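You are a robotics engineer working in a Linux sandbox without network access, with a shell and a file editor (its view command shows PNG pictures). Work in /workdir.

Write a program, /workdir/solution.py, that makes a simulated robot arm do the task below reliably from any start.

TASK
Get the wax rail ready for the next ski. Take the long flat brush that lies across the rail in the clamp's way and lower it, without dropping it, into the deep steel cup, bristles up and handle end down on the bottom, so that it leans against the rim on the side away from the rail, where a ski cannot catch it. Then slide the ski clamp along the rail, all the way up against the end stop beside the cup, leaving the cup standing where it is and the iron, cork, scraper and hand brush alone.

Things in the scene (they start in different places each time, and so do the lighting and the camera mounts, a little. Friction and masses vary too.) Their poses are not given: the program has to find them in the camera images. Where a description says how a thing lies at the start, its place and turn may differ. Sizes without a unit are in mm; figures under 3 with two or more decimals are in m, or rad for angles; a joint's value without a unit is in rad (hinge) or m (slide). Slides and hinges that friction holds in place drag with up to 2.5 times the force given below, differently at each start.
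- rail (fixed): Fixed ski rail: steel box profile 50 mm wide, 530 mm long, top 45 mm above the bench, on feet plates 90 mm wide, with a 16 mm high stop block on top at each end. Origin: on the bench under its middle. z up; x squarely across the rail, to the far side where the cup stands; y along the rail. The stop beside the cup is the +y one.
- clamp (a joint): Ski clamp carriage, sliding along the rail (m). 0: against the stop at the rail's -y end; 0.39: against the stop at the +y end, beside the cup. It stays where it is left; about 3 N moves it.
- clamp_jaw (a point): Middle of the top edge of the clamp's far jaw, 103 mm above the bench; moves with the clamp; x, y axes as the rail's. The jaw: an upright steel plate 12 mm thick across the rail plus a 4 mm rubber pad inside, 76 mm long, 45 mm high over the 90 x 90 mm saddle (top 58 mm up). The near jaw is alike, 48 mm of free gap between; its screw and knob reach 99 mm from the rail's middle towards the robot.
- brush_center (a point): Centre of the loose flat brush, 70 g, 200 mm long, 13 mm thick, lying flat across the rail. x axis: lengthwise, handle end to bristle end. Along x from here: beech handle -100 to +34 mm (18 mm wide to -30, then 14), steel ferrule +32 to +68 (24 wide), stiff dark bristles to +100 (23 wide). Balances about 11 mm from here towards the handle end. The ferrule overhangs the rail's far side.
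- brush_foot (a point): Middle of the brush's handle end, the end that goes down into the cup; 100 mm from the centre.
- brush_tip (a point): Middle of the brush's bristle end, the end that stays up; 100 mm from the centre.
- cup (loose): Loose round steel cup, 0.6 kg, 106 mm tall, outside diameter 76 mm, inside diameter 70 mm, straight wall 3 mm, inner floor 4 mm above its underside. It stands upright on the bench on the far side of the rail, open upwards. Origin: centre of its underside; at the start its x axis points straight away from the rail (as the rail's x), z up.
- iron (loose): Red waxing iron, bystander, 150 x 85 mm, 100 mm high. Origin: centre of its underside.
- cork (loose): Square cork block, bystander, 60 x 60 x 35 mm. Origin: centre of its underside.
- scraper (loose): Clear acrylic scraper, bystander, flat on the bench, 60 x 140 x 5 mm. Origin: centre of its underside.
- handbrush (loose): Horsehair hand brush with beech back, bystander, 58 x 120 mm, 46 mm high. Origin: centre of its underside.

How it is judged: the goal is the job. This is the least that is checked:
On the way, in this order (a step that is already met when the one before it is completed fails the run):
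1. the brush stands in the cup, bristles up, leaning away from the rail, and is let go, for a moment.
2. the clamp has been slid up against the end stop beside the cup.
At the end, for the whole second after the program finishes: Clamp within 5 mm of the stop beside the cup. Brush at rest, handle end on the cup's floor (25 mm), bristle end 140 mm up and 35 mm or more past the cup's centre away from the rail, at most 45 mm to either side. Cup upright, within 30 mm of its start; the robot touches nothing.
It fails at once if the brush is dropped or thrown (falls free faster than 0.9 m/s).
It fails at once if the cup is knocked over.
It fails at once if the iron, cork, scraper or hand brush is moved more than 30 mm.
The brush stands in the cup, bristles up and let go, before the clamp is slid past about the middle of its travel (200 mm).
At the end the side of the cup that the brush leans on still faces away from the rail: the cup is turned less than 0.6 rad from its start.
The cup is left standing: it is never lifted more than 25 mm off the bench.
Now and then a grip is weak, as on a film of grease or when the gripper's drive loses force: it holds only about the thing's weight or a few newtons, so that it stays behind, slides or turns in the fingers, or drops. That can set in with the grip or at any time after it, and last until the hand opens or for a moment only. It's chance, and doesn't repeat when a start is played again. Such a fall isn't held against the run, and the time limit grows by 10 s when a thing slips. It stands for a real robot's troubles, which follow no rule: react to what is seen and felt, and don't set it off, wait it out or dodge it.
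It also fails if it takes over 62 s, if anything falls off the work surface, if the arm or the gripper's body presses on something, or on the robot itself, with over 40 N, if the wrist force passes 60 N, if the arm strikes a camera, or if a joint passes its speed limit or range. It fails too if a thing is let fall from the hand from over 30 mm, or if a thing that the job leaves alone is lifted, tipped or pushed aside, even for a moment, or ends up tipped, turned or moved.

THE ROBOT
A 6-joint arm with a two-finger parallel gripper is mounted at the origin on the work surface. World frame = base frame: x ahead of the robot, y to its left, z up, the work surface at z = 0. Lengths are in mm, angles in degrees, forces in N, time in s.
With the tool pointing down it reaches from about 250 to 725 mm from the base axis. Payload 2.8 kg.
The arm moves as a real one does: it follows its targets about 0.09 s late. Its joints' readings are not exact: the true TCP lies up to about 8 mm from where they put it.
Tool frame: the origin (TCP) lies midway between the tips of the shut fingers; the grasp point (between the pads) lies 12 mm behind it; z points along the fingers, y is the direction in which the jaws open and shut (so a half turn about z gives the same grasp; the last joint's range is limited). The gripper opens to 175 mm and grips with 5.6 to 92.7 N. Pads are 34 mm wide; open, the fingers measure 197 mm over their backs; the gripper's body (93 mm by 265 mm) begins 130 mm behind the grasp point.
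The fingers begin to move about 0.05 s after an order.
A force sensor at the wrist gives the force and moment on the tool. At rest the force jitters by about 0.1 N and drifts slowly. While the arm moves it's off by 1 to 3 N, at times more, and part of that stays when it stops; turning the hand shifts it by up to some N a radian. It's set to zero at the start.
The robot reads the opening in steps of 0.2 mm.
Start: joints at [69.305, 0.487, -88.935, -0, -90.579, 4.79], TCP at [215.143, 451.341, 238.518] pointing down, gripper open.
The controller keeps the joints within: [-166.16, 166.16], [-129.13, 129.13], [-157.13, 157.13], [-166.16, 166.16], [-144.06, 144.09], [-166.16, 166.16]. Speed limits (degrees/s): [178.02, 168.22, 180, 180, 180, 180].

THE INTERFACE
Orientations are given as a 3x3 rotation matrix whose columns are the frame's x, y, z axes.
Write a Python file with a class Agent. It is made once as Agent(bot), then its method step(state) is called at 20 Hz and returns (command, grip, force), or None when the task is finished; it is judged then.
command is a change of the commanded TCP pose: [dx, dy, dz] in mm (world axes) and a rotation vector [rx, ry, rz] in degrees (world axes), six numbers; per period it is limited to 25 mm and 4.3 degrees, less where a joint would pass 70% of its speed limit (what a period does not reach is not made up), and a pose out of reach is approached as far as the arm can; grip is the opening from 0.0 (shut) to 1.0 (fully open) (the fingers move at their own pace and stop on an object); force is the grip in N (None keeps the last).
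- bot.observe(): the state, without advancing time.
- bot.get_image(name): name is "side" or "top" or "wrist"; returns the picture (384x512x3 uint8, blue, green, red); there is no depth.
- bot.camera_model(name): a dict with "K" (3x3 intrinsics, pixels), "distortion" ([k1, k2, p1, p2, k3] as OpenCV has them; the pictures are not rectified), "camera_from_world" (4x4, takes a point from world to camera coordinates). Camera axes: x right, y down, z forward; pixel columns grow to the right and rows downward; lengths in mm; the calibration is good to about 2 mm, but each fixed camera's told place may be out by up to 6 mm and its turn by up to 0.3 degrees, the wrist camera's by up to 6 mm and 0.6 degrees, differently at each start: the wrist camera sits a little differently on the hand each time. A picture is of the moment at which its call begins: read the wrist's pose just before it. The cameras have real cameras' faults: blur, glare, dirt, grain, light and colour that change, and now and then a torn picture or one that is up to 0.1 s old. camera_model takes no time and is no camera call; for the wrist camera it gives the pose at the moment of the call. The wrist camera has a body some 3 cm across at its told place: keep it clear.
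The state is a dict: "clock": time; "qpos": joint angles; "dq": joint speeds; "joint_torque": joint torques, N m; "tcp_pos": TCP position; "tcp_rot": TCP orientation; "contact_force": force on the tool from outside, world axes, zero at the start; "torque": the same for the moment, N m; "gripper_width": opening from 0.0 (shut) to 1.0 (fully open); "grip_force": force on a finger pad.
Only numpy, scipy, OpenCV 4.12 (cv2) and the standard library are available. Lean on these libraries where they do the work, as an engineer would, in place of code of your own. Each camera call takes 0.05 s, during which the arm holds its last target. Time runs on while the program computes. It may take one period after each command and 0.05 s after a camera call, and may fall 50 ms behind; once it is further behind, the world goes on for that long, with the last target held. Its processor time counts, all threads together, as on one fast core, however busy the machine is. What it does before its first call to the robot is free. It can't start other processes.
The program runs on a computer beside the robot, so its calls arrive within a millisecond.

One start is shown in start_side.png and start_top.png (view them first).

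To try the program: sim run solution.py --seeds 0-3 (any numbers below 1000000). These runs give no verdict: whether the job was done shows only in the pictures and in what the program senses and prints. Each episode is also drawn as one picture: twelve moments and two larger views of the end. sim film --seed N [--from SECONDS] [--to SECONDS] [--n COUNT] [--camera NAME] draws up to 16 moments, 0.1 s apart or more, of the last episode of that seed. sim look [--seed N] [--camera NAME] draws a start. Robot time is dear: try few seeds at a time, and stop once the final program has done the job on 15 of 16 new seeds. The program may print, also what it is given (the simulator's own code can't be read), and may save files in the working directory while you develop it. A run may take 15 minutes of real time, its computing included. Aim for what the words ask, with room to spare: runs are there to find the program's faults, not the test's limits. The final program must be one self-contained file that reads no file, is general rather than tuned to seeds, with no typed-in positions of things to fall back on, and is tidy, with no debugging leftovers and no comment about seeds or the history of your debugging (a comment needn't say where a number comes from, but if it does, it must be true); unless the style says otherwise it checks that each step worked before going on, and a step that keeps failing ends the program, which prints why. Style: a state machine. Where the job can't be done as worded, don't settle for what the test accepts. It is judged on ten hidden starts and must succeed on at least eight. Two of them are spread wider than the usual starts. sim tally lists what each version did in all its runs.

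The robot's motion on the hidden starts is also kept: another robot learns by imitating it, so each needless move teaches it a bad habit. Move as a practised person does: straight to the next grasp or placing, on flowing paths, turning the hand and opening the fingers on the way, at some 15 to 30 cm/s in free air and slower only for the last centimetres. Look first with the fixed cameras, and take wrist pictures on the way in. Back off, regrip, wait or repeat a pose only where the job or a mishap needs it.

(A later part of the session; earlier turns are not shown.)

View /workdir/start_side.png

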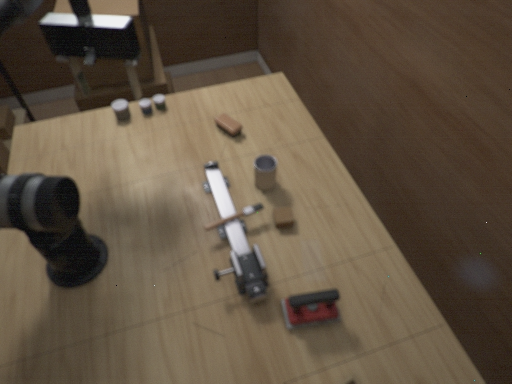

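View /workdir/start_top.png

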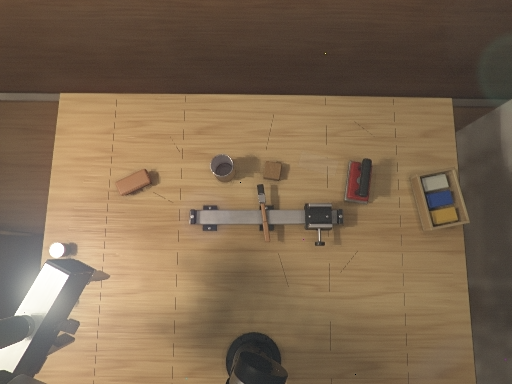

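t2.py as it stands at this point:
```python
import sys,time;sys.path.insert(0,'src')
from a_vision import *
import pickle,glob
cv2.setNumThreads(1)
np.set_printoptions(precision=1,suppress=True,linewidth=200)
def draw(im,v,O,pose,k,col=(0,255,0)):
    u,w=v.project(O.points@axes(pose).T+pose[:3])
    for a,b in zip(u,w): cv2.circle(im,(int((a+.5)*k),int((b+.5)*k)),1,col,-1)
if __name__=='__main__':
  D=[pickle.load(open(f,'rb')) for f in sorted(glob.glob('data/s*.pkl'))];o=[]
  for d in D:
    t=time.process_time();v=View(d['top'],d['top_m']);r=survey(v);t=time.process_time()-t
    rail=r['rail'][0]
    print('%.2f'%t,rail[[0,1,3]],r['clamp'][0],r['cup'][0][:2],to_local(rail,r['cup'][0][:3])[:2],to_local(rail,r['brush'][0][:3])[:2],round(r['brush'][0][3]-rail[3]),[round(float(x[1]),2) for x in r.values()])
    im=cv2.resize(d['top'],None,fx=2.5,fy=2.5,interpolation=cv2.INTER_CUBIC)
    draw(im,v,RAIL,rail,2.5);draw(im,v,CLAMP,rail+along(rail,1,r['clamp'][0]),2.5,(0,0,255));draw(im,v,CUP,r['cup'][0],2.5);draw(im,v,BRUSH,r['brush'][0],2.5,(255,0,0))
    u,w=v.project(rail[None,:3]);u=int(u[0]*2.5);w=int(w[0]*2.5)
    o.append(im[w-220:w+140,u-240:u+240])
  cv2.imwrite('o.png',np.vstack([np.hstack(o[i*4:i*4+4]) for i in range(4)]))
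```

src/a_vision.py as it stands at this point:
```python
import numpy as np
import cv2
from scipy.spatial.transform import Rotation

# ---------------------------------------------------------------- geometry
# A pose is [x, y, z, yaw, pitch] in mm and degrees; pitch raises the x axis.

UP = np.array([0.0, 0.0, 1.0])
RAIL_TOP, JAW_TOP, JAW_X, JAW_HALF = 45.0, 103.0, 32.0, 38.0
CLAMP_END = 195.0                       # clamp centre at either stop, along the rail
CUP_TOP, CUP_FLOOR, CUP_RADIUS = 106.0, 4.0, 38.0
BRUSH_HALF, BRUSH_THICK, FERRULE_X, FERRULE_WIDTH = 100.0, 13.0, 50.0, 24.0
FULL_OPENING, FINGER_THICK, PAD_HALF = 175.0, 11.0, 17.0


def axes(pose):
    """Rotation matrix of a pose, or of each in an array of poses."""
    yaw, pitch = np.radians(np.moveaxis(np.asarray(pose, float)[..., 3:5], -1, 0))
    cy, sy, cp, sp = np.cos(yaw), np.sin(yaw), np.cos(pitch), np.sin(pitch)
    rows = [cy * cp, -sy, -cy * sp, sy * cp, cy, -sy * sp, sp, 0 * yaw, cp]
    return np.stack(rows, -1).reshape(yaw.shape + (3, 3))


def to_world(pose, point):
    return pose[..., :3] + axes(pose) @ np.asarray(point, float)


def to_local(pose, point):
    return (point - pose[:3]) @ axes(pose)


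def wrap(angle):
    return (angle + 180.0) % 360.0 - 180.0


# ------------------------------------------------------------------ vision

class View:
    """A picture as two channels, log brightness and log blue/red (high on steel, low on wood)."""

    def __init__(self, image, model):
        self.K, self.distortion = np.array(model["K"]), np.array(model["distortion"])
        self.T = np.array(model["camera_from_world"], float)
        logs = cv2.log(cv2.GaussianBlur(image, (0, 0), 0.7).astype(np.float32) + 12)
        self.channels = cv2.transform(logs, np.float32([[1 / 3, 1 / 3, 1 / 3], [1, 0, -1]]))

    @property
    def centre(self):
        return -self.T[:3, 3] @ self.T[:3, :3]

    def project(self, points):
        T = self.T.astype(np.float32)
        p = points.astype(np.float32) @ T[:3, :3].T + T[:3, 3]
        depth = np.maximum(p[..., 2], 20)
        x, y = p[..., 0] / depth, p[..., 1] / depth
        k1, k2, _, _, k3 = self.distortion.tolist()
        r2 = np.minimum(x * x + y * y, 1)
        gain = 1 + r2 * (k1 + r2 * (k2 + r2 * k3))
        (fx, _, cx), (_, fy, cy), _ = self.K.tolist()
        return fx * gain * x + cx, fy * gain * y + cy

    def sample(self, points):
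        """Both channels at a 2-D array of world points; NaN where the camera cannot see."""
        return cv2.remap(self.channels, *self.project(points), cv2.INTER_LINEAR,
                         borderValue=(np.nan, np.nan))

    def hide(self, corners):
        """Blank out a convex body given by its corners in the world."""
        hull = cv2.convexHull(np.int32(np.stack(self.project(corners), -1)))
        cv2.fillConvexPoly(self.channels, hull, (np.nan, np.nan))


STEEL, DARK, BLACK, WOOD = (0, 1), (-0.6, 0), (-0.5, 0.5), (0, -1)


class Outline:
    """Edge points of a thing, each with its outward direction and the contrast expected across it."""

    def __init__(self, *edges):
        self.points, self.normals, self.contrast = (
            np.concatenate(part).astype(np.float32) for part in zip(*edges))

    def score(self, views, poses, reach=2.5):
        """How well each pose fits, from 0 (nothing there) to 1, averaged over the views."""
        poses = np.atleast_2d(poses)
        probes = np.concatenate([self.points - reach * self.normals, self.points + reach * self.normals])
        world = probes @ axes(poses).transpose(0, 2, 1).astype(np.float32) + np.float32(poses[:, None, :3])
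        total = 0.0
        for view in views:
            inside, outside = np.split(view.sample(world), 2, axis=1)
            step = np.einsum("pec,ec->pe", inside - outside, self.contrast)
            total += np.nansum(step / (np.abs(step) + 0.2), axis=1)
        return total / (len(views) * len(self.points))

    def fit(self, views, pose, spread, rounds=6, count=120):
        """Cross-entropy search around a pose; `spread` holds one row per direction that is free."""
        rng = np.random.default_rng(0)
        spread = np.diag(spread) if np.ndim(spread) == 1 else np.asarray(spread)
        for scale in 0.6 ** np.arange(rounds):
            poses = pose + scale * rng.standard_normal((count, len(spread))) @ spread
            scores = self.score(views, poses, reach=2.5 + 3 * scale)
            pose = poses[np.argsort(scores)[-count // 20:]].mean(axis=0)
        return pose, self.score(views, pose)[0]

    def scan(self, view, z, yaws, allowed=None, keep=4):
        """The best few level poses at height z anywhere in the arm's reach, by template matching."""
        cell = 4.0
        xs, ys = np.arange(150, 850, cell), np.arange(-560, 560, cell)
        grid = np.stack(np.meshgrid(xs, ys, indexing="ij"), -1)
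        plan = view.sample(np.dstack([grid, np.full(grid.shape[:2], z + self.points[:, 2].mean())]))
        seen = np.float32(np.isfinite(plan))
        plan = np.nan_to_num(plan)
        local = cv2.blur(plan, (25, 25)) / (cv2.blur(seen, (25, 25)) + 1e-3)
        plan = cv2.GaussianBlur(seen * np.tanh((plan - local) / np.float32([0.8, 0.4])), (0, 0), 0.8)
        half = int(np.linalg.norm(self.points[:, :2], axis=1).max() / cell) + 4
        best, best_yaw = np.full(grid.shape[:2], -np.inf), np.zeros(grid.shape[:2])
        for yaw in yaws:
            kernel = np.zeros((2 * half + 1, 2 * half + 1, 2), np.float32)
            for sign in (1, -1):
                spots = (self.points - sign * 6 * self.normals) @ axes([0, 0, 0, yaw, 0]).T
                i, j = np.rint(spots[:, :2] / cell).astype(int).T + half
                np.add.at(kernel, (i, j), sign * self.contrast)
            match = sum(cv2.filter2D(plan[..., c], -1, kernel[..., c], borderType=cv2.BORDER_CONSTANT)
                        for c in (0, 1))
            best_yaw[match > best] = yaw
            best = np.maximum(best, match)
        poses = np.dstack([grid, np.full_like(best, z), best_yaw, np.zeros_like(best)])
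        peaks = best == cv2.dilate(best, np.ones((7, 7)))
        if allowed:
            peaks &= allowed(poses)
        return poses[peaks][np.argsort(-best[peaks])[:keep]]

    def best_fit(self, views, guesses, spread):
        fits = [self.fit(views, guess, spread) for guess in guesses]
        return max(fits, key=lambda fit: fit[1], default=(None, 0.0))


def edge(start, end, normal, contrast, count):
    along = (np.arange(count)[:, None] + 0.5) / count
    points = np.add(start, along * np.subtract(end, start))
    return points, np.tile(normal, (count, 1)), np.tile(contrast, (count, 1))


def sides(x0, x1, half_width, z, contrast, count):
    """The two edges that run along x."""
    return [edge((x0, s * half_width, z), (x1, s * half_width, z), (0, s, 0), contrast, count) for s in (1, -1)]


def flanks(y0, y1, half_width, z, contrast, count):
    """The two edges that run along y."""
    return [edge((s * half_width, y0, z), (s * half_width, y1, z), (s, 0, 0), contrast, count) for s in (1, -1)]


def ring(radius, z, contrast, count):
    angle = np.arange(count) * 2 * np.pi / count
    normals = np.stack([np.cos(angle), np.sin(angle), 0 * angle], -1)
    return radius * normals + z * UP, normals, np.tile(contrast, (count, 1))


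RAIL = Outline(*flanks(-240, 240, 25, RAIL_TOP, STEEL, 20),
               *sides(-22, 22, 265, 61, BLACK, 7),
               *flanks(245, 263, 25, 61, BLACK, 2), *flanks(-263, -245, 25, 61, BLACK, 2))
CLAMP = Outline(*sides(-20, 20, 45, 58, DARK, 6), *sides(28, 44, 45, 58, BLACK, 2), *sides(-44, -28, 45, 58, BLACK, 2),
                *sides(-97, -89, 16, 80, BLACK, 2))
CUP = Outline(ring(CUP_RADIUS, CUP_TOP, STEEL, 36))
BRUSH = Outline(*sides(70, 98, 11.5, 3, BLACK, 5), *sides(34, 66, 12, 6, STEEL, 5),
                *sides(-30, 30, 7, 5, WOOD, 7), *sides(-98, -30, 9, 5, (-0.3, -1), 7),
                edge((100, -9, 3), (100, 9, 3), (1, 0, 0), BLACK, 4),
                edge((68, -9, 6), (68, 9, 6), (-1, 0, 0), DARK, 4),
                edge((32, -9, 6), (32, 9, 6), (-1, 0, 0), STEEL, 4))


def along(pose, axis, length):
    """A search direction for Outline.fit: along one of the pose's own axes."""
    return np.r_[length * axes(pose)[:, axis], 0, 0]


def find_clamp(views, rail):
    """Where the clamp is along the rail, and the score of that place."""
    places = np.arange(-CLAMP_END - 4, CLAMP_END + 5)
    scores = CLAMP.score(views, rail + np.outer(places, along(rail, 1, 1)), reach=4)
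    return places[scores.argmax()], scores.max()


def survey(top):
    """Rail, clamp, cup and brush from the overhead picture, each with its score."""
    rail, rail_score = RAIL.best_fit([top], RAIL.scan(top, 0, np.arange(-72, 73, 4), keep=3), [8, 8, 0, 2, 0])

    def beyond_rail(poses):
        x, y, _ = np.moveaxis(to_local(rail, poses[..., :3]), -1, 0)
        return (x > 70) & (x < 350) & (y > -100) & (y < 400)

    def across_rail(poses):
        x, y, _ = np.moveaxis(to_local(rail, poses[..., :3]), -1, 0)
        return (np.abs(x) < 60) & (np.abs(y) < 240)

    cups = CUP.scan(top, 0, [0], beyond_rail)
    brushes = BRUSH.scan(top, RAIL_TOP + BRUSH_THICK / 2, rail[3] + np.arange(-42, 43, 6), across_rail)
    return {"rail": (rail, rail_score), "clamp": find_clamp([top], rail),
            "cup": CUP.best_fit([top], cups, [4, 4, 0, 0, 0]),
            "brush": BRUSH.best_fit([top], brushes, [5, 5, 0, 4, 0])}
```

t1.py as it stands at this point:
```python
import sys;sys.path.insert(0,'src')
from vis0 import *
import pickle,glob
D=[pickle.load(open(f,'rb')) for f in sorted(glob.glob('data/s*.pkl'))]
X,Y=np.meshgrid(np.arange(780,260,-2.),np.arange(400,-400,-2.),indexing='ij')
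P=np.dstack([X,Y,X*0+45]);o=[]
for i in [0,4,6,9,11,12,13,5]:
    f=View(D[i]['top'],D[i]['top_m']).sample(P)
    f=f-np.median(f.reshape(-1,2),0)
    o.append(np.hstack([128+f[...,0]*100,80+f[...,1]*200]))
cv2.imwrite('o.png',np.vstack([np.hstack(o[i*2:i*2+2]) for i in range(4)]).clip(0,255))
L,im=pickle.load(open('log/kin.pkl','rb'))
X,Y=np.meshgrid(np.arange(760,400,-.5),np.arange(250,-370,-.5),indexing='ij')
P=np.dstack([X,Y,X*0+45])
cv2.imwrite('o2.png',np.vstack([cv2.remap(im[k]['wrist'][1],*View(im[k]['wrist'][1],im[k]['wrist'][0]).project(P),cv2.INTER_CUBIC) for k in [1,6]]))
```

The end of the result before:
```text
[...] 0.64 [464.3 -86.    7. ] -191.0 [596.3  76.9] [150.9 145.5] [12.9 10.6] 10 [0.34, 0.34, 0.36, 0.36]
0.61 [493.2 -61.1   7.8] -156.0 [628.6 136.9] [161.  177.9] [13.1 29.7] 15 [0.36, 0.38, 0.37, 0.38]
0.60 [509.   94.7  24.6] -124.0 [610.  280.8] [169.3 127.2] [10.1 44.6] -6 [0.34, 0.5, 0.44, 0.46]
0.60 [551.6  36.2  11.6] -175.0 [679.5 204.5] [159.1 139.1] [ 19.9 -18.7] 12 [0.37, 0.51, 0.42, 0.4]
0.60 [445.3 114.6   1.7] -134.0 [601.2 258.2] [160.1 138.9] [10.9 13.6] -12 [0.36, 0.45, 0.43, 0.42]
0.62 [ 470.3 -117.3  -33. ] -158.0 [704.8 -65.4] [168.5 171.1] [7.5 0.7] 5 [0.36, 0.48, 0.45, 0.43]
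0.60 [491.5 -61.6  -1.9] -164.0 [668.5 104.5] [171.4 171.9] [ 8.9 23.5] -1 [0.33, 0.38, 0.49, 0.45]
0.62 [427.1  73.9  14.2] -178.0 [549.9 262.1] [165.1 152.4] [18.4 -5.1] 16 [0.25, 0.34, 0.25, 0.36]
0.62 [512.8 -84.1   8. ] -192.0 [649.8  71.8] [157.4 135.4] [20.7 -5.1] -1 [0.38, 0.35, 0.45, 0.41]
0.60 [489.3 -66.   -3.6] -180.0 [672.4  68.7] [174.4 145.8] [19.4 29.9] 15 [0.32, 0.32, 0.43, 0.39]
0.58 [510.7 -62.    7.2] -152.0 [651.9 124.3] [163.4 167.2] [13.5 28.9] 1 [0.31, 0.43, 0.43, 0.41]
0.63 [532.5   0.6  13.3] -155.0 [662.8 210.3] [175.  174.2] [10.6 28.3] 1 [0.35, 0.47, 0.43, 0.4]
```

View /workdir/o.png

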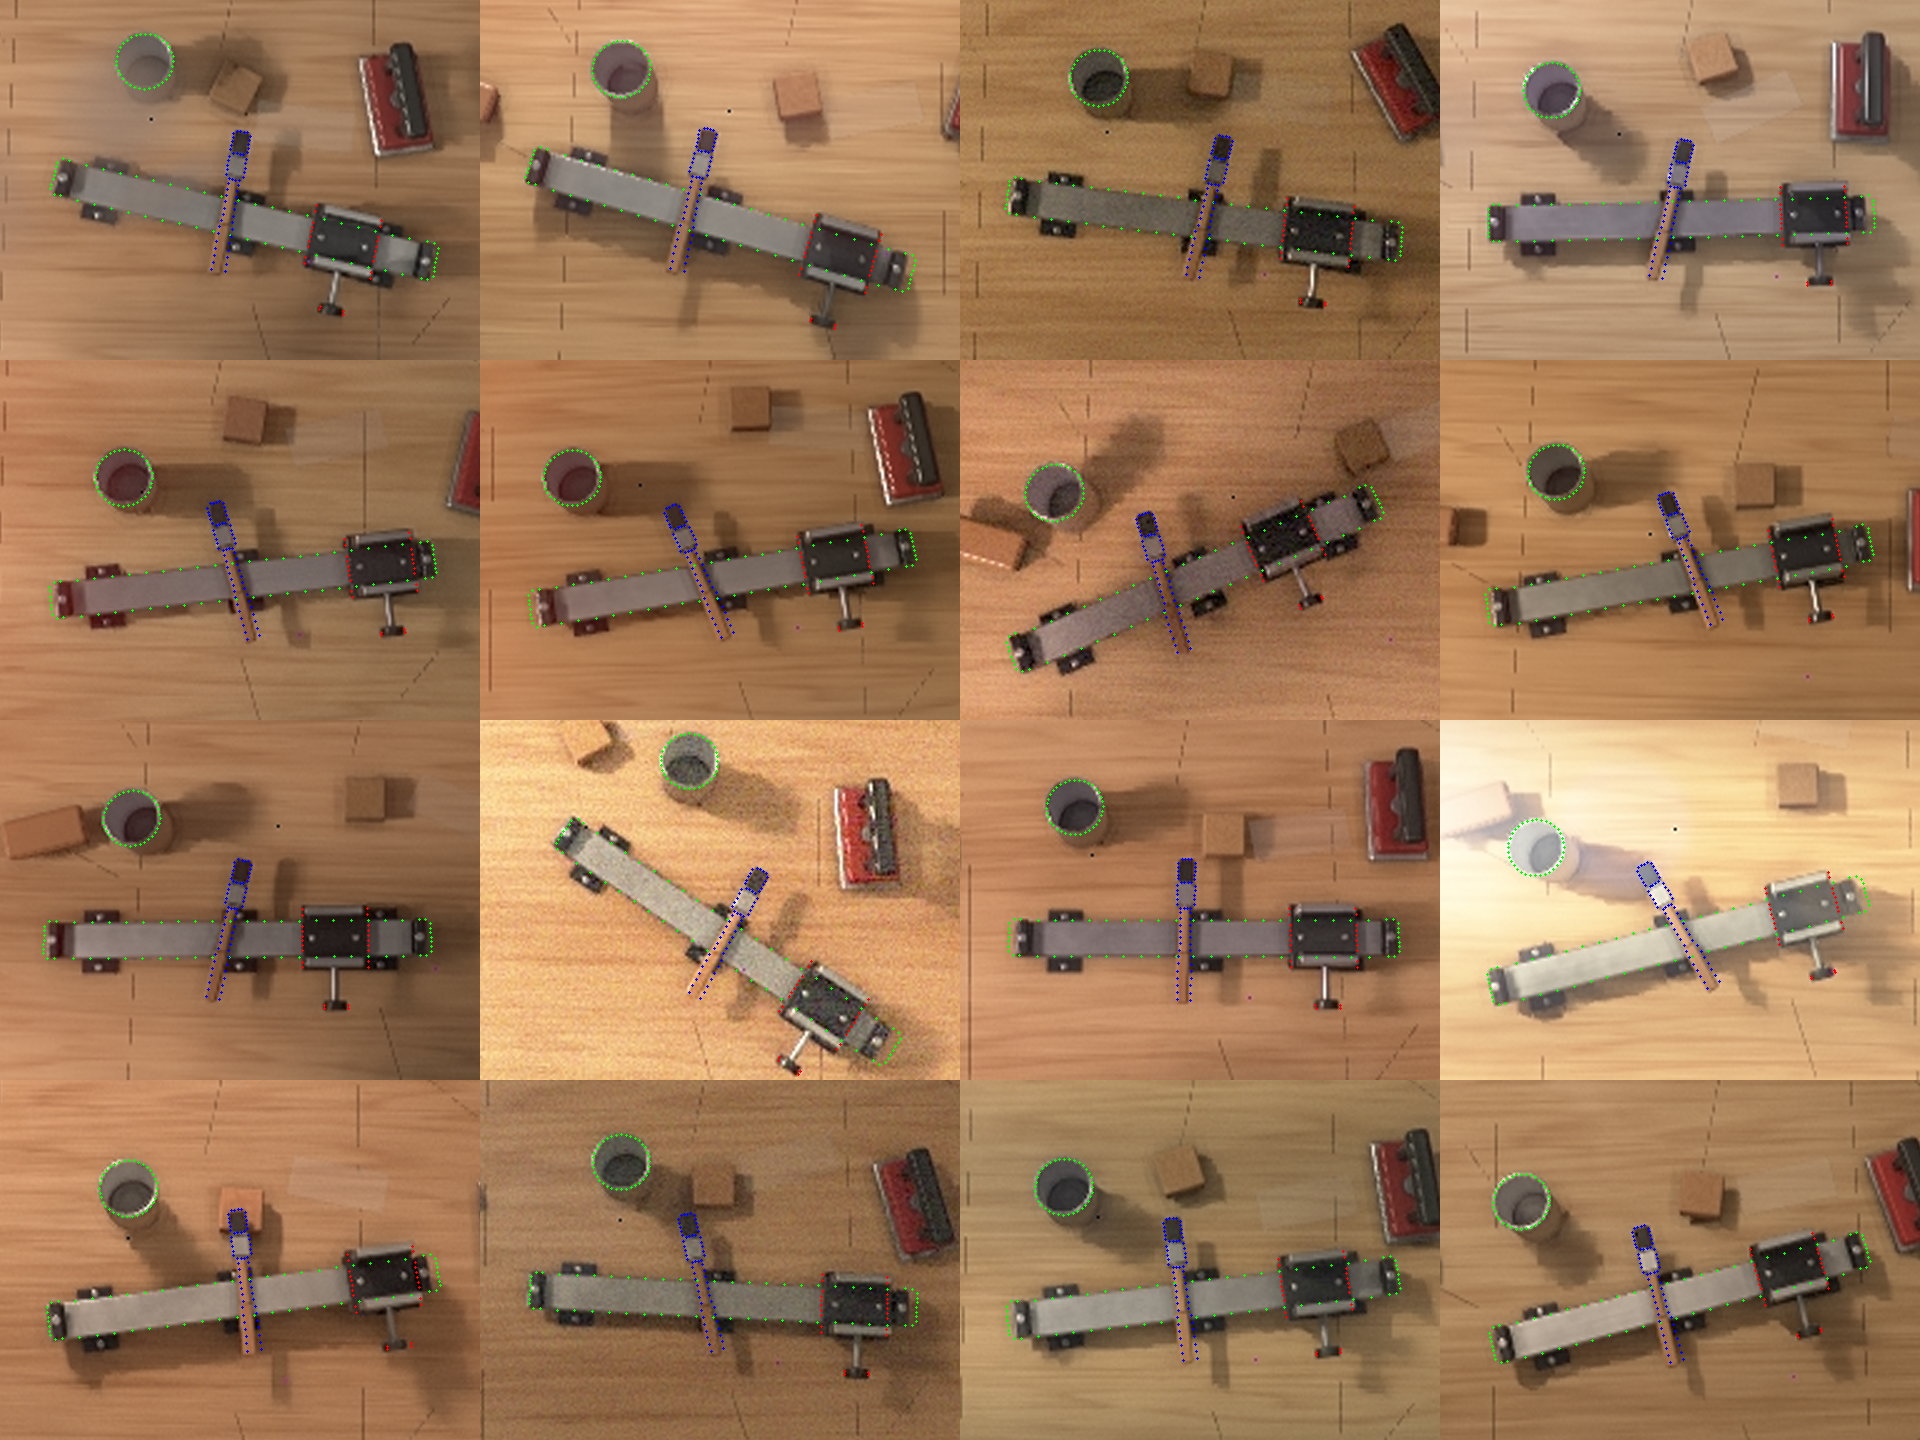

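```bash
cd /workdir; cat > t3.py <<'E'
import sys,time;sys.path.insert(0,'src')
from a_vision import *
import pickle,glob
D=[pickle.load(open(f,'rb')) for f in sorted(glob.glob('data/s*.pkl'))];A=[];B=[];C=[];E=[]
X,Y=np.meshgrid(np.arange(80,-120,-.5),np.arange(300,-300,-.5),indexing='ij')
for d in D:
    v=View(d['top'],d['top_m']);r=survey(v);rail=r['rail'][0]
    A.append(cv2.remap(d['top'],*v.project(np.dstack([X,Y,X*0+61])@axes(rail).T+rail[:3]),cv2.INTER_CUBIC))
    c=rail+along(rail,1,r['clamp'][0])
    B.append(cv2.remap(d['top'],*v.project(np.dstack([X,Y,X*0+80])@axes(rail).T+c[:3]),cv2.INTER_CUBIC))
def grid(im):
    im=im.copy()
    for k in range(0,im.shape[1],40): im[::8,k]=(0,255,0)
    for k in range(0,im.shape[0],40): im[k,::8]=(0,255,0)
    return im
Xp,Zp=np.meshgrid(np.arange(-40,40,.25),np.arange(20,-80,-.25))
for d in D[:6]:
    v=View(d['wrist'],d['wrist_m']);st=d['st']
    for s,L in ((1,C),(-1,E)):
        L.append(grid(cv2.remap(d['wrist'],*v.project(np.dstack([Xp,Xp*0+s*87.5,Zp])@st['tcp_rot'].T+st['tcp_pos']),cv2.INTER_CUBIC)))
cv2.imwrite('o.png',np.vstack([grid(np.mean(A,0).astype('u1')),grid(np.mean(B,0).astype('u1'))]))
cv2.imwrite('o2.png',np.vstack([np.hstack(C),np.hstack(E)]))
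E
python3 t3.py
```

View /workdir/o.png

View /workdir/o2.png

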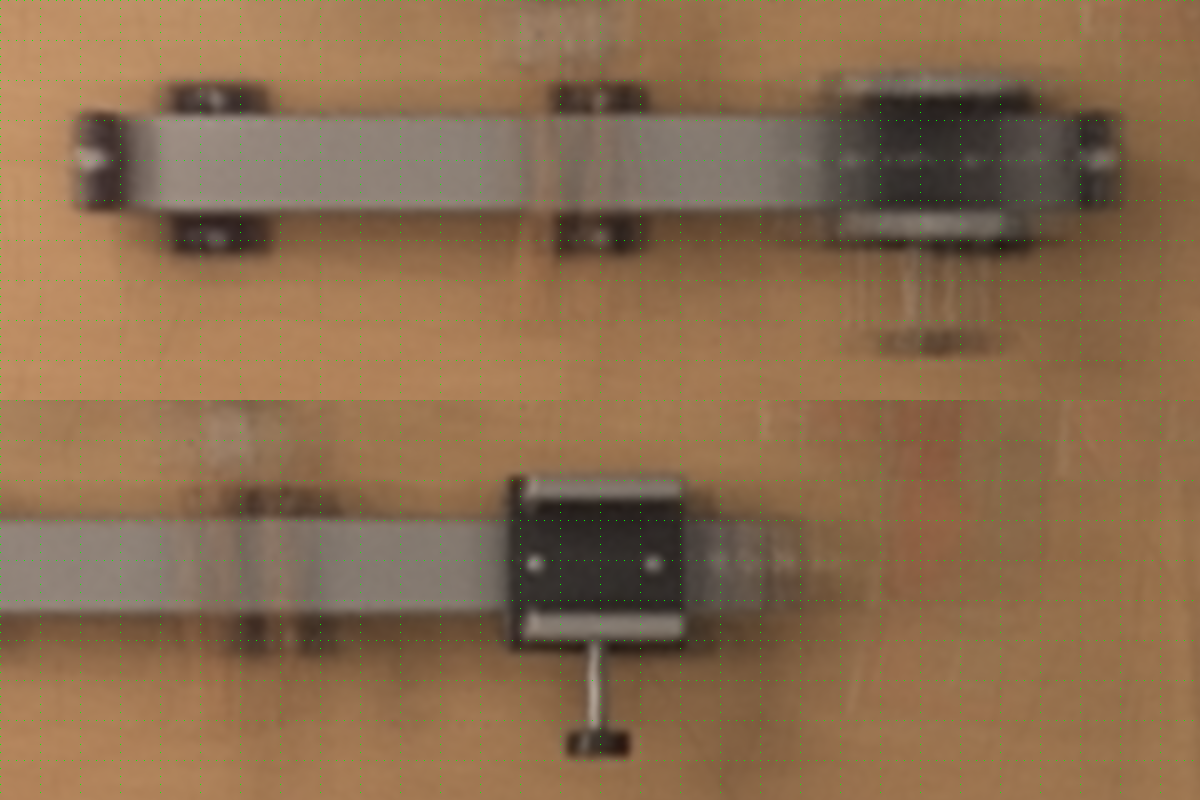

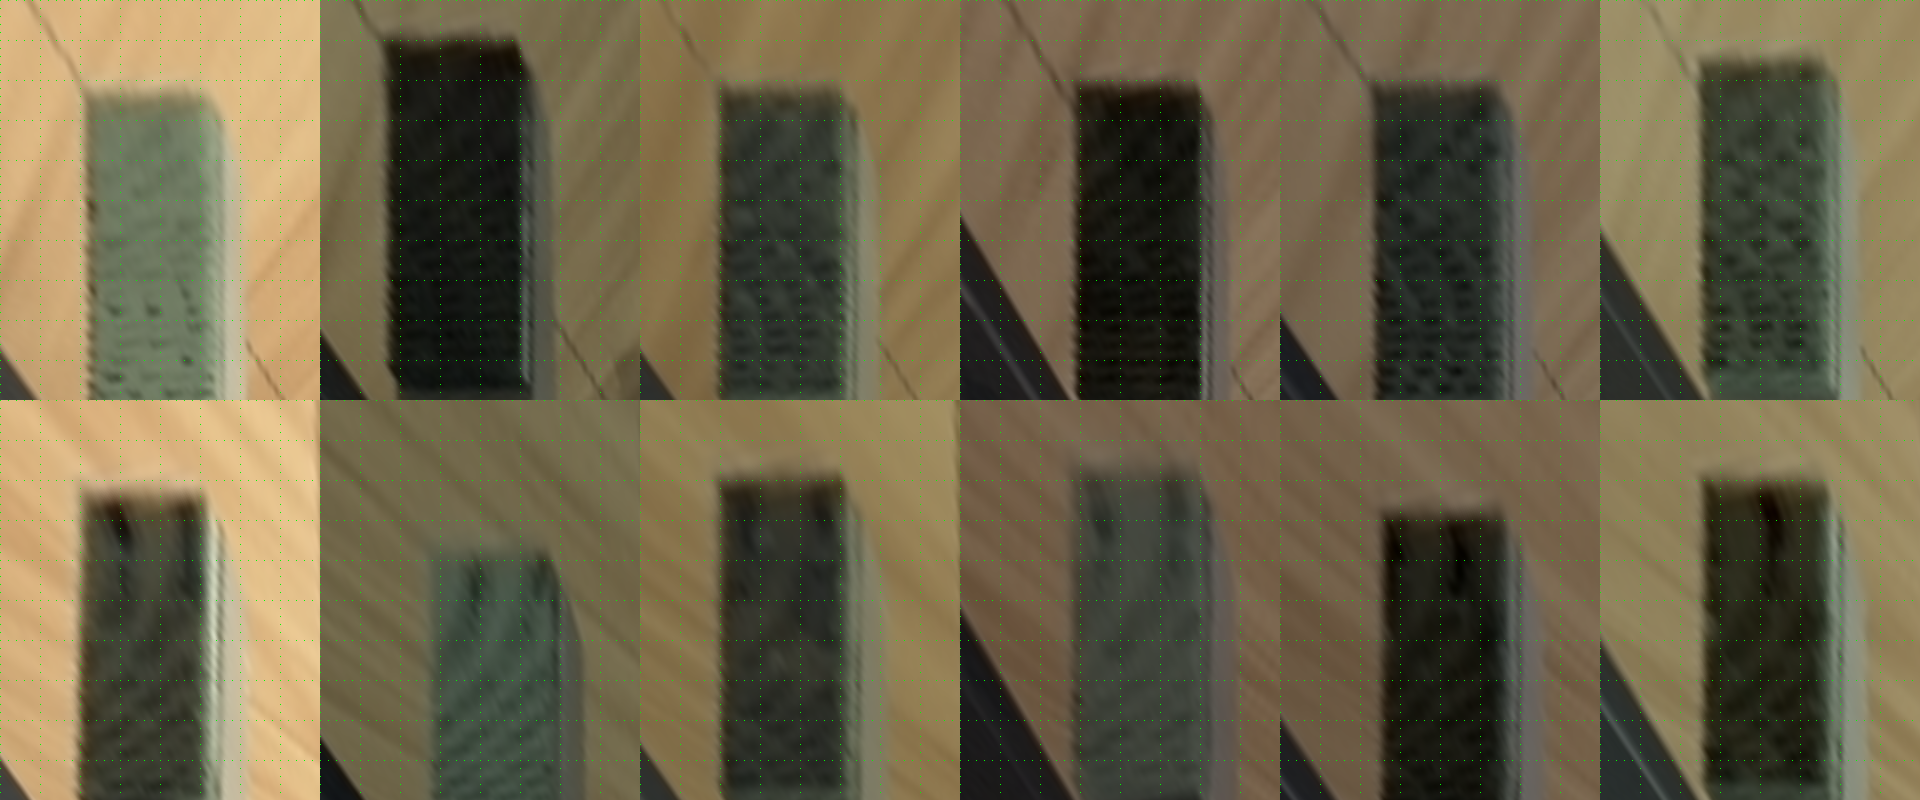

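```bash
cd /workdir; python3 - <<'E'
s=open('src/a_vision.py').read()
s=s.replace("""*sides(-22, 22, 265, 61, BLACK, 7),
               *flanks(245, 263, 25, 61, BLACK, 2), *flanks(-263, -245, 25, 61, BLACK, 2))""","""*sides(-22, 22, 260, 61, BLACK, 7),
               *flanks(242, 258, 25, 61, BLACK, 2), *flanks(-258, -242, 25, 61, BLACK, 2))""")
s=s.replace("*sides(-97, -89, 16, 80, BLACK, 2)","*sides(-97, -89, 15, 80, BLACK, 2)")
s=s.replace("""

def along(""","""PADS = Outline(*[part for y in (FULL_OPENING / 2, -FULL_OPENING / 2) for part in (
    edge((-14, y, 0), (14, y, 0), (0, 0, 2), BLACK, 10),
    edge((-PAD_HALF, y, -55), (-PAD_HALF, y, -5), (-1, 0, 0), BLACK, 8),
    edge((PAD_HALF, y, -55), (PAD_HALF, y, -5), (1, 0, 0), DARK, 4))])


def along(""")
open('src/a_vision.py','w').write(s)
E
cat > t4.py <<'E'
from t2 import *
D=[pickle.load(open(f,'rb')) for f in sorted(glob.glob('data/s*.pkl'))];o=[];A=[]
for d in D:
    v=View(d['wrist'],d['wrist_m']);st=d['st'];T=np.eye(4);T[:3,:3]=st['tcp_rot'];T[:3,3]=st['tcp_pos'];v.T=v.T@T
    p,s=PADS.fit([v],np.zeros(5),[4,4,4,0,0],rounds=7);print(p[:3],round(s,2));A.append(p)
    im=cv2.resize(d['wrist'],None,fx=4,fy=4,interpolation=cv2.INTER_CUBIC);draw(im,v,PADS,p,4);o.append(im[740:1060,620:1520])
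print(np.mean(A,0),np.std(A,0))
cv2.imwrite('o.png',np.vstack([np.hstack(o[i*2:i*2+2]) for i in range(4)]))
E
python3 t4.py
```

View /workdir/o.png

```text
[-2.8  0.2 -5.2] 0.58
[-0.8 -5.1 -4.4] 0.6
[-3.7  0.1 -3. ] 0.62
[ 5.2  0.5 -1.6] 0.59
[ 0.8 -1.1 -6.5] 0.65
[ 1.8 -0.7  1.3] 0.62
[ 0.9  0.8 -7.2] 0.54
[ 0.1 -2.  -5.4] 0.59
[-0.8 -2.8 -5.2] 0.62
[ 1.3  1.9 -5.1] 0.59
[-2.5 -5.1 -0.7] 0.62
[-3.7  1.7 -1. ] 0.62
[ 2.7 -1.9 -6.7] 0.56
[ 1.1  2.8 -6. ] 0.61
[-1.3  0.1 -4.1] 0.59
[ 1.4 -6.8 -7.6] 0.58
[-0.  -1.1 -4.3  0.   0. ] [2.4 2.6 2.5 0.  0. ]
```

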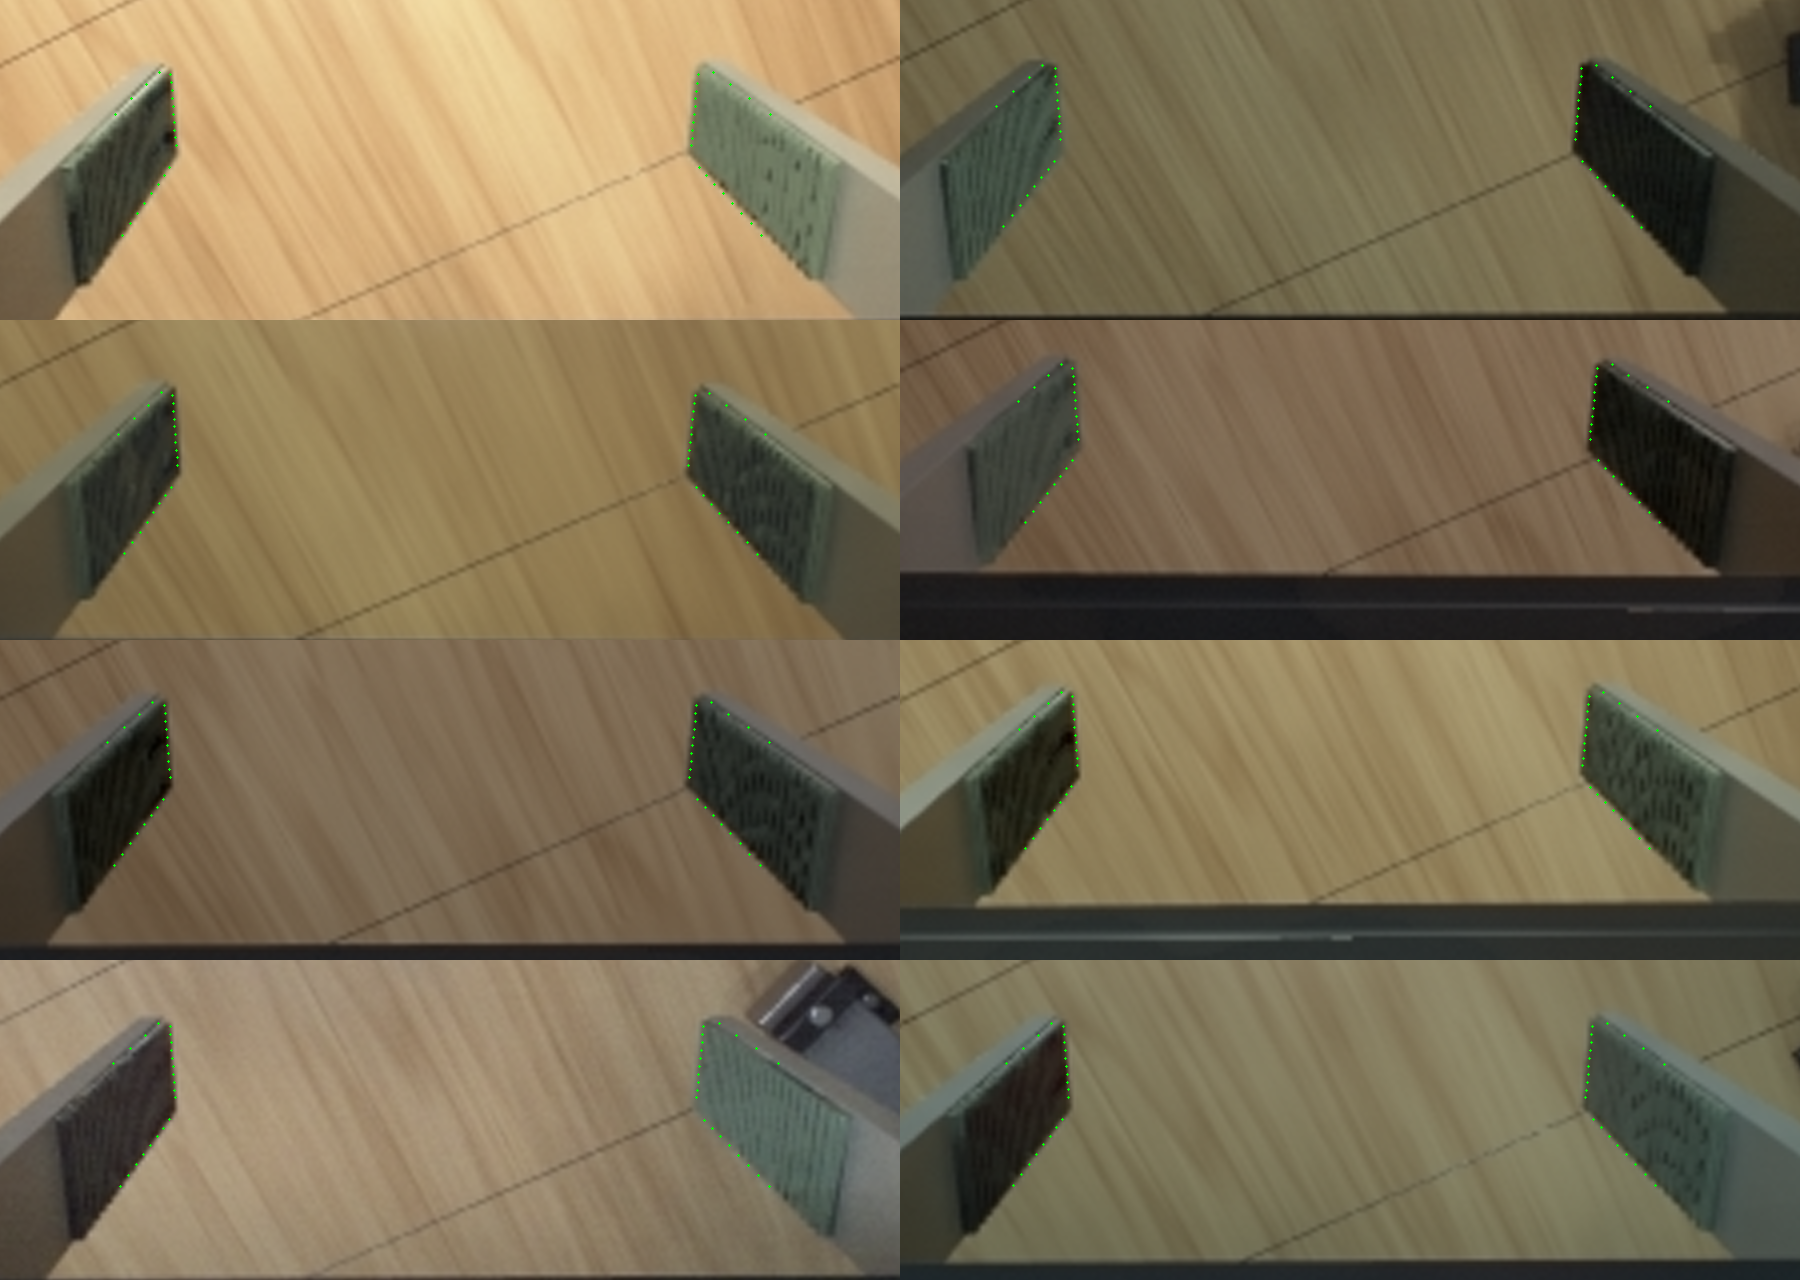

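```bash
cd /workdir; sed -i 's/edge((-14, y, 0), (14, y, 0), (0, 0, 2), BLACK, 10)/edge((-14, y, -4), (14, y, -4), (0, 0, 2), BLACK, 10)/' src/a_vision.py
cat > src/b_motion.py <<'E'


# ------------------------------------------------------------------ motion
# The hand's pose has yaw 0 and pitch 0 when it points down with the camera away
# from the robot; positive pitch swings the fingers forward.

PERIOD = 0.05
HAND_TO_TOOL = np.diag([1.0, -1.0, -1.0])
SHOULDER_Z, SHOULDER_Y, UPPER_ARM, FOREARM, WRIST_Y, HAND_LENGTH = 289.03, 8.68, 351.39, 495.29, -50.44, 406.89
JOINT_RANGE = np.array([166.0, 129.0, 157.0, 166.0, 144.0, 166.0])
PATH_METRIC = np.array([1.0, 1.0, 1.0, 4.0, 4.0])      # a degree of turn counts as 4 mm
FAST, ACCELERATION, JOINT_SPEED = 270.0, 800.0, 100.0


def joints(hand):
    """Joint angles for hand poses, elbow up and wrist bent down; NaN where out of reach."""
    hand = np.atleast_2d(hand)
    rot = axes(hand)
    wrist = hand[:, :3] + HAND_LENGTH * rot[:, :, 2]
    across = np.cross(UP, wrist)
    across /= np.linalg.norm(across, axis=1, keepdims=True)
    with np.errstate(invalid="ignore"):
        for _ in range(6):
            x, y, z = (wrist - WRIST_Y * across - SHOULDER_Z * UP).T
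            out = np.sqrt(x * x + y * y - SHOULDER_Y ** 2)
            base = np.arctan2(y, x) - np.arctan2(SHOULDER_Y, out)
            bend = np.arccos((out * out + z * z - UPPER_ARM ** 2 - FOREARM ** 2) / (2 * UPPER_ARM * FOREARM))
            shoulder = np.arctan2(out, z) - np.arctan2(FOREARM * np.sin(bend), UPPER_ARM + FOREARM * np.cos(bend))
            forearm = axes(np.stack([x, y, z, np.degrees(base), -np.degrees(shoulder + bend)], -1))
            local = forearm.transpose(0, 2, 1) @ rot @ np.diag([-1.0, 1.0, -1.0])
            roll = np.arctan2(local[:, 1, 2], local[:, 0, 2])
            across = forearm[:, :, 1] * np.cos(roll)[:, None] - forearm[:, :, 0] * np.sin(roll)[:, None]
        flex, spin = np.arccos(local[:, 2, 2]), np.arctan2(local[:, 2, 1], -local[:, 2, 0])
    return np.degrees(np.stack([base, shoulder, -bend, roll, -flex, spin], -1))


def comfortable(hand):
    """Which hand poses keep clear of the joints' ends, the stretched elbow and the straight wrist."""
    q = joints(hand)
    return (np.abs(q) < JOINT_RANGE - 4).all(axis=1) & (q[:, 2] < -20) & (q[:, 4] < -12)


def hand_pose(state):
    rot = state["tcp_rot"] @ HAND_TO_TOOL
    return np.r_[state["tcp_pos"], np.degrees([np.arctan2(-rot[0, 1], rot[1, 1]), np.arctan2(rot[2, 0], rot[2, 2])])]


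def raised(pose, height):
    return pose + np.r_[0, 0, height, 0, 0]


def rounded(start, *legs):
    """Close-set poses and their speeds along legs (end pose, speed, radius of the corner at that end)."""
    corners = [start] + [leg[0] for leg in legs]
    poses, speeds = [start[None]], [[legs[0][1]]]

    def curve(a, control, b, speed):
        count = int(np.linalg.norm((b - a) * PATH_METRIC) / 4) + 1
        u = np.arange(1, count + 1)[:, None] / count
        poses.append((1 - u) ** 2 * a + 2 * u * (1 - u) * control + u ** 2 * b)
        speeds.append(np.full(count, speed))

    for k, (corner, speed, radius) in enumerate(legs):
        here, after = poses[-1][-1], corners[min(k + 2, len(legs))]
        enter, leave = (corner + (other - corner) * min(share, radius / (1e-6 + np.linalg.norm((other - corner) * PATH_METRIC)))
                        for other, share in ((here, 0.95), (after, 0.6)))
        curve(here, (here + enter) / 2, enter, speed)
        curve(enter, corner, leave, speed)
    return np.concatenate(poses), np.concatenate(speeds)


class Glide:
    """A path timed for smooth speed. `shift` moves it on the fly as the estimates improve."""

    def __init__(self, poses, speeds, start_speed=0.0):
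        keep = np.r_[True, np.linalg.norm(np.diff(poses, axis=0), axis=1) > 1e-3]
        self.poses, speeds = poses[keep], speeds[keep].astype(float)
        steps = np.diff(self.poses * PATH_METRIC, axis=0)
        length = np.linalg.norm(steps, axis=1)
        turn = np.linalg.norm(np.diff(steps / length[:, None], axis=0), axis=1) / length[1:]
        travel = np.nan_to_num(np.abs(wrap(np.diff(joints(self.poses), axis=0)))).max(axis=1)
        speeds[1:-1] = np.minimum(speeds[1:-1], np.sqrt(1.5 * ACCELERATION / (turn + 1e-9)))
        speeds[1:] = np.minimum(speeds[1:], JOINT_SPEED * length / (travel + 1e-9))
        speeds[0], speeds[-1] = start_speed, 0.0
        for k in range(len(length)):
            speeds[k + 1] = min(speeds[k + 1], np.sqrt(speeds[k] ** 2 + 2 * ACCELERATION * length[k]))
        for k in reversed(range(len(length))):
            speeds[k] = min(speeds[k], np.sqrt(speeds[k + 1] ** 2 + 2 * ACCELERATION * length[k]))
        self.speeds = speeds
        self.times = np.r_[0, np.cumsum(2 * length / np.maximum(speeds[1:] + speeds[:-1], 10))]
        self.time, self.shift, self.applied = 0.0, np.zeros(5), np.zeros(5)

    @property
    def left(self):
        return self.times[-1] - self.time

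    @property
    def speed(self):
        return np.interp(self.time, self.times, self.speeds)

    @property
    def done(self):
        return self.left <= 0 and np.abs(self.shift - self.applied).max() < 0.7

    def advance(self, pose, dt):
        """The next hand target after `pose`, held back to what one command can carry."""
        for _ in range(4):
            applied = self.applied + (self.shift - self.applied) * min(1.0, 5 * dt)
            target = applied + [np.interp(self.time + dt, self.times, column) for column in self.poses.T]
            move, turn = target - pose, np.nan_to_num(wrap(np.diff(joints([pose, target]), axis=0)))
            excess = max(np.linalg.norm(move[:3]) / 24.5, np.linalg.norm(move[3:]) / 4.2, np.abs(turn).max() / 5.5)
            if excess <= 1:
                break
            dt *= 0.95 / excess
        self.time, self.applied = self.time + dt, applied
        return target
E
cat > t5.py <<'E'
exec(open('src/a_vision.py').read()+open('src/b_motion.py').read())
import pickle,glob
np.set_printoptions(precision=0,suppress=True,linewidth=220)
L,im=pickle.load(open('log/kin.pkl','rb'))
for k in [0,60,110,160,205]: print(L[k][0]['qpos'],joints(hand_pose(L[k][0])))
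for f in sorted(glob.glob('data/s*.pkl')):
    d=pickle.load(open(f,'rb'));r=survey(View(d['top'],d['top_m']));b=r['brush'][0];c=r['cup'][0];rail=r['rail'][0]
    o=[]
    for tilt in (30,):
        g=np.r_[to_world(b,(45,0,-4)),b[3],-tilt]
        c[3]=rail[3];foot=np.r_[to_world(c,(-19,0,6)),rail[3],70]
        p=np.r_[to_world(foot,(145,0,-4)),rail[3],70-tilt]
        o+=[joints(g)[0],joints(p)[0]]
    print(*o)
E
python3 t5.py
```

```text
[ 69.   1. -89.   0. -91.   5.] [[ 69.   1. -89.   0. -91.   5.]]
[ 20.   4. -87.   0. -89.  20.] [[ 20.   4. -87.  -0. -89.  20.]]
[   6.   36.  -57.    2. -107.    6.] [[   6.   36.  -57.    2. -107.    6.]]
[  12.  -20. -108.    2.  -57.   -3.] [[  12.  -20. -108.    2.  -57.   -3.]]
[  11.  -34. -131.    8.  -28.   -9.] [[  11.  -34. -131.    8.  -28.   -9.]]
[  -4.   48.  -56.    3. -106.    6.] [  18.    1. -114.  -36.  -34.   55.]
[   7.   46.  -59.    9. -104.   18.] [  33.    6. -110.  -44.  -44.   76.]
[  -5.   49.  -55.    4. -106.    8.] [  20.   -1. -116.  -33.  -32.   50.]
[  -3.   48.  -56.    5. -105.   10.] [  22.   -2. -117.  -28.  -30.   41.]
[   3.   43.  -65.   -7. -101.  -13.] [  14.  -15. -127.   -9.  -29.   13.]
[   8.   47.  -59.   -7. -103.  -14.] [  20.   -7. -121.  -17.  -28.   24.]
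[  20.   53.  -49.    1. -108.    1.] [  30.   -3. -116.   -8.  -27.   11.]
[  12.   64.  -31.   -7. -114.  -13.] [  24.    4. -110.  -17.  -28.   24.]
[  10.   41.  -65.   10. -101.   20.] [  38.   -2. -118.  -39.  -37.   62.]
[ -16.   47.  -58.    6. -105.   12.] [  10.    9. -106.  -42.  -41.   69.]
[  -1.   50.  -54.    1. -107.    2.] [  19.   -1. -116.  -27.  -30.   40.]
[  20.   39.  -71.   -5. -100.  -10.] [  37.  -12. -126.  -29.  -32.   43.]
[  -1.   56.  -44.   -4. -110.   -9.] [  11.   -6. -118.   -4.  -28.    6.]
[   4.   50.  -53.   -4. -106.   -8.] [  15.   -1. -116.  -25.  -29.   37.]
[   3.   53.  -49.   -2. -108.   -4.] [  18.   -4. -118.  -15.  -28.   21.]
[  10.   57.  -43.   -2. -110.   -5.] [  25.    1. -112.  -16.  -28.   23.]
```

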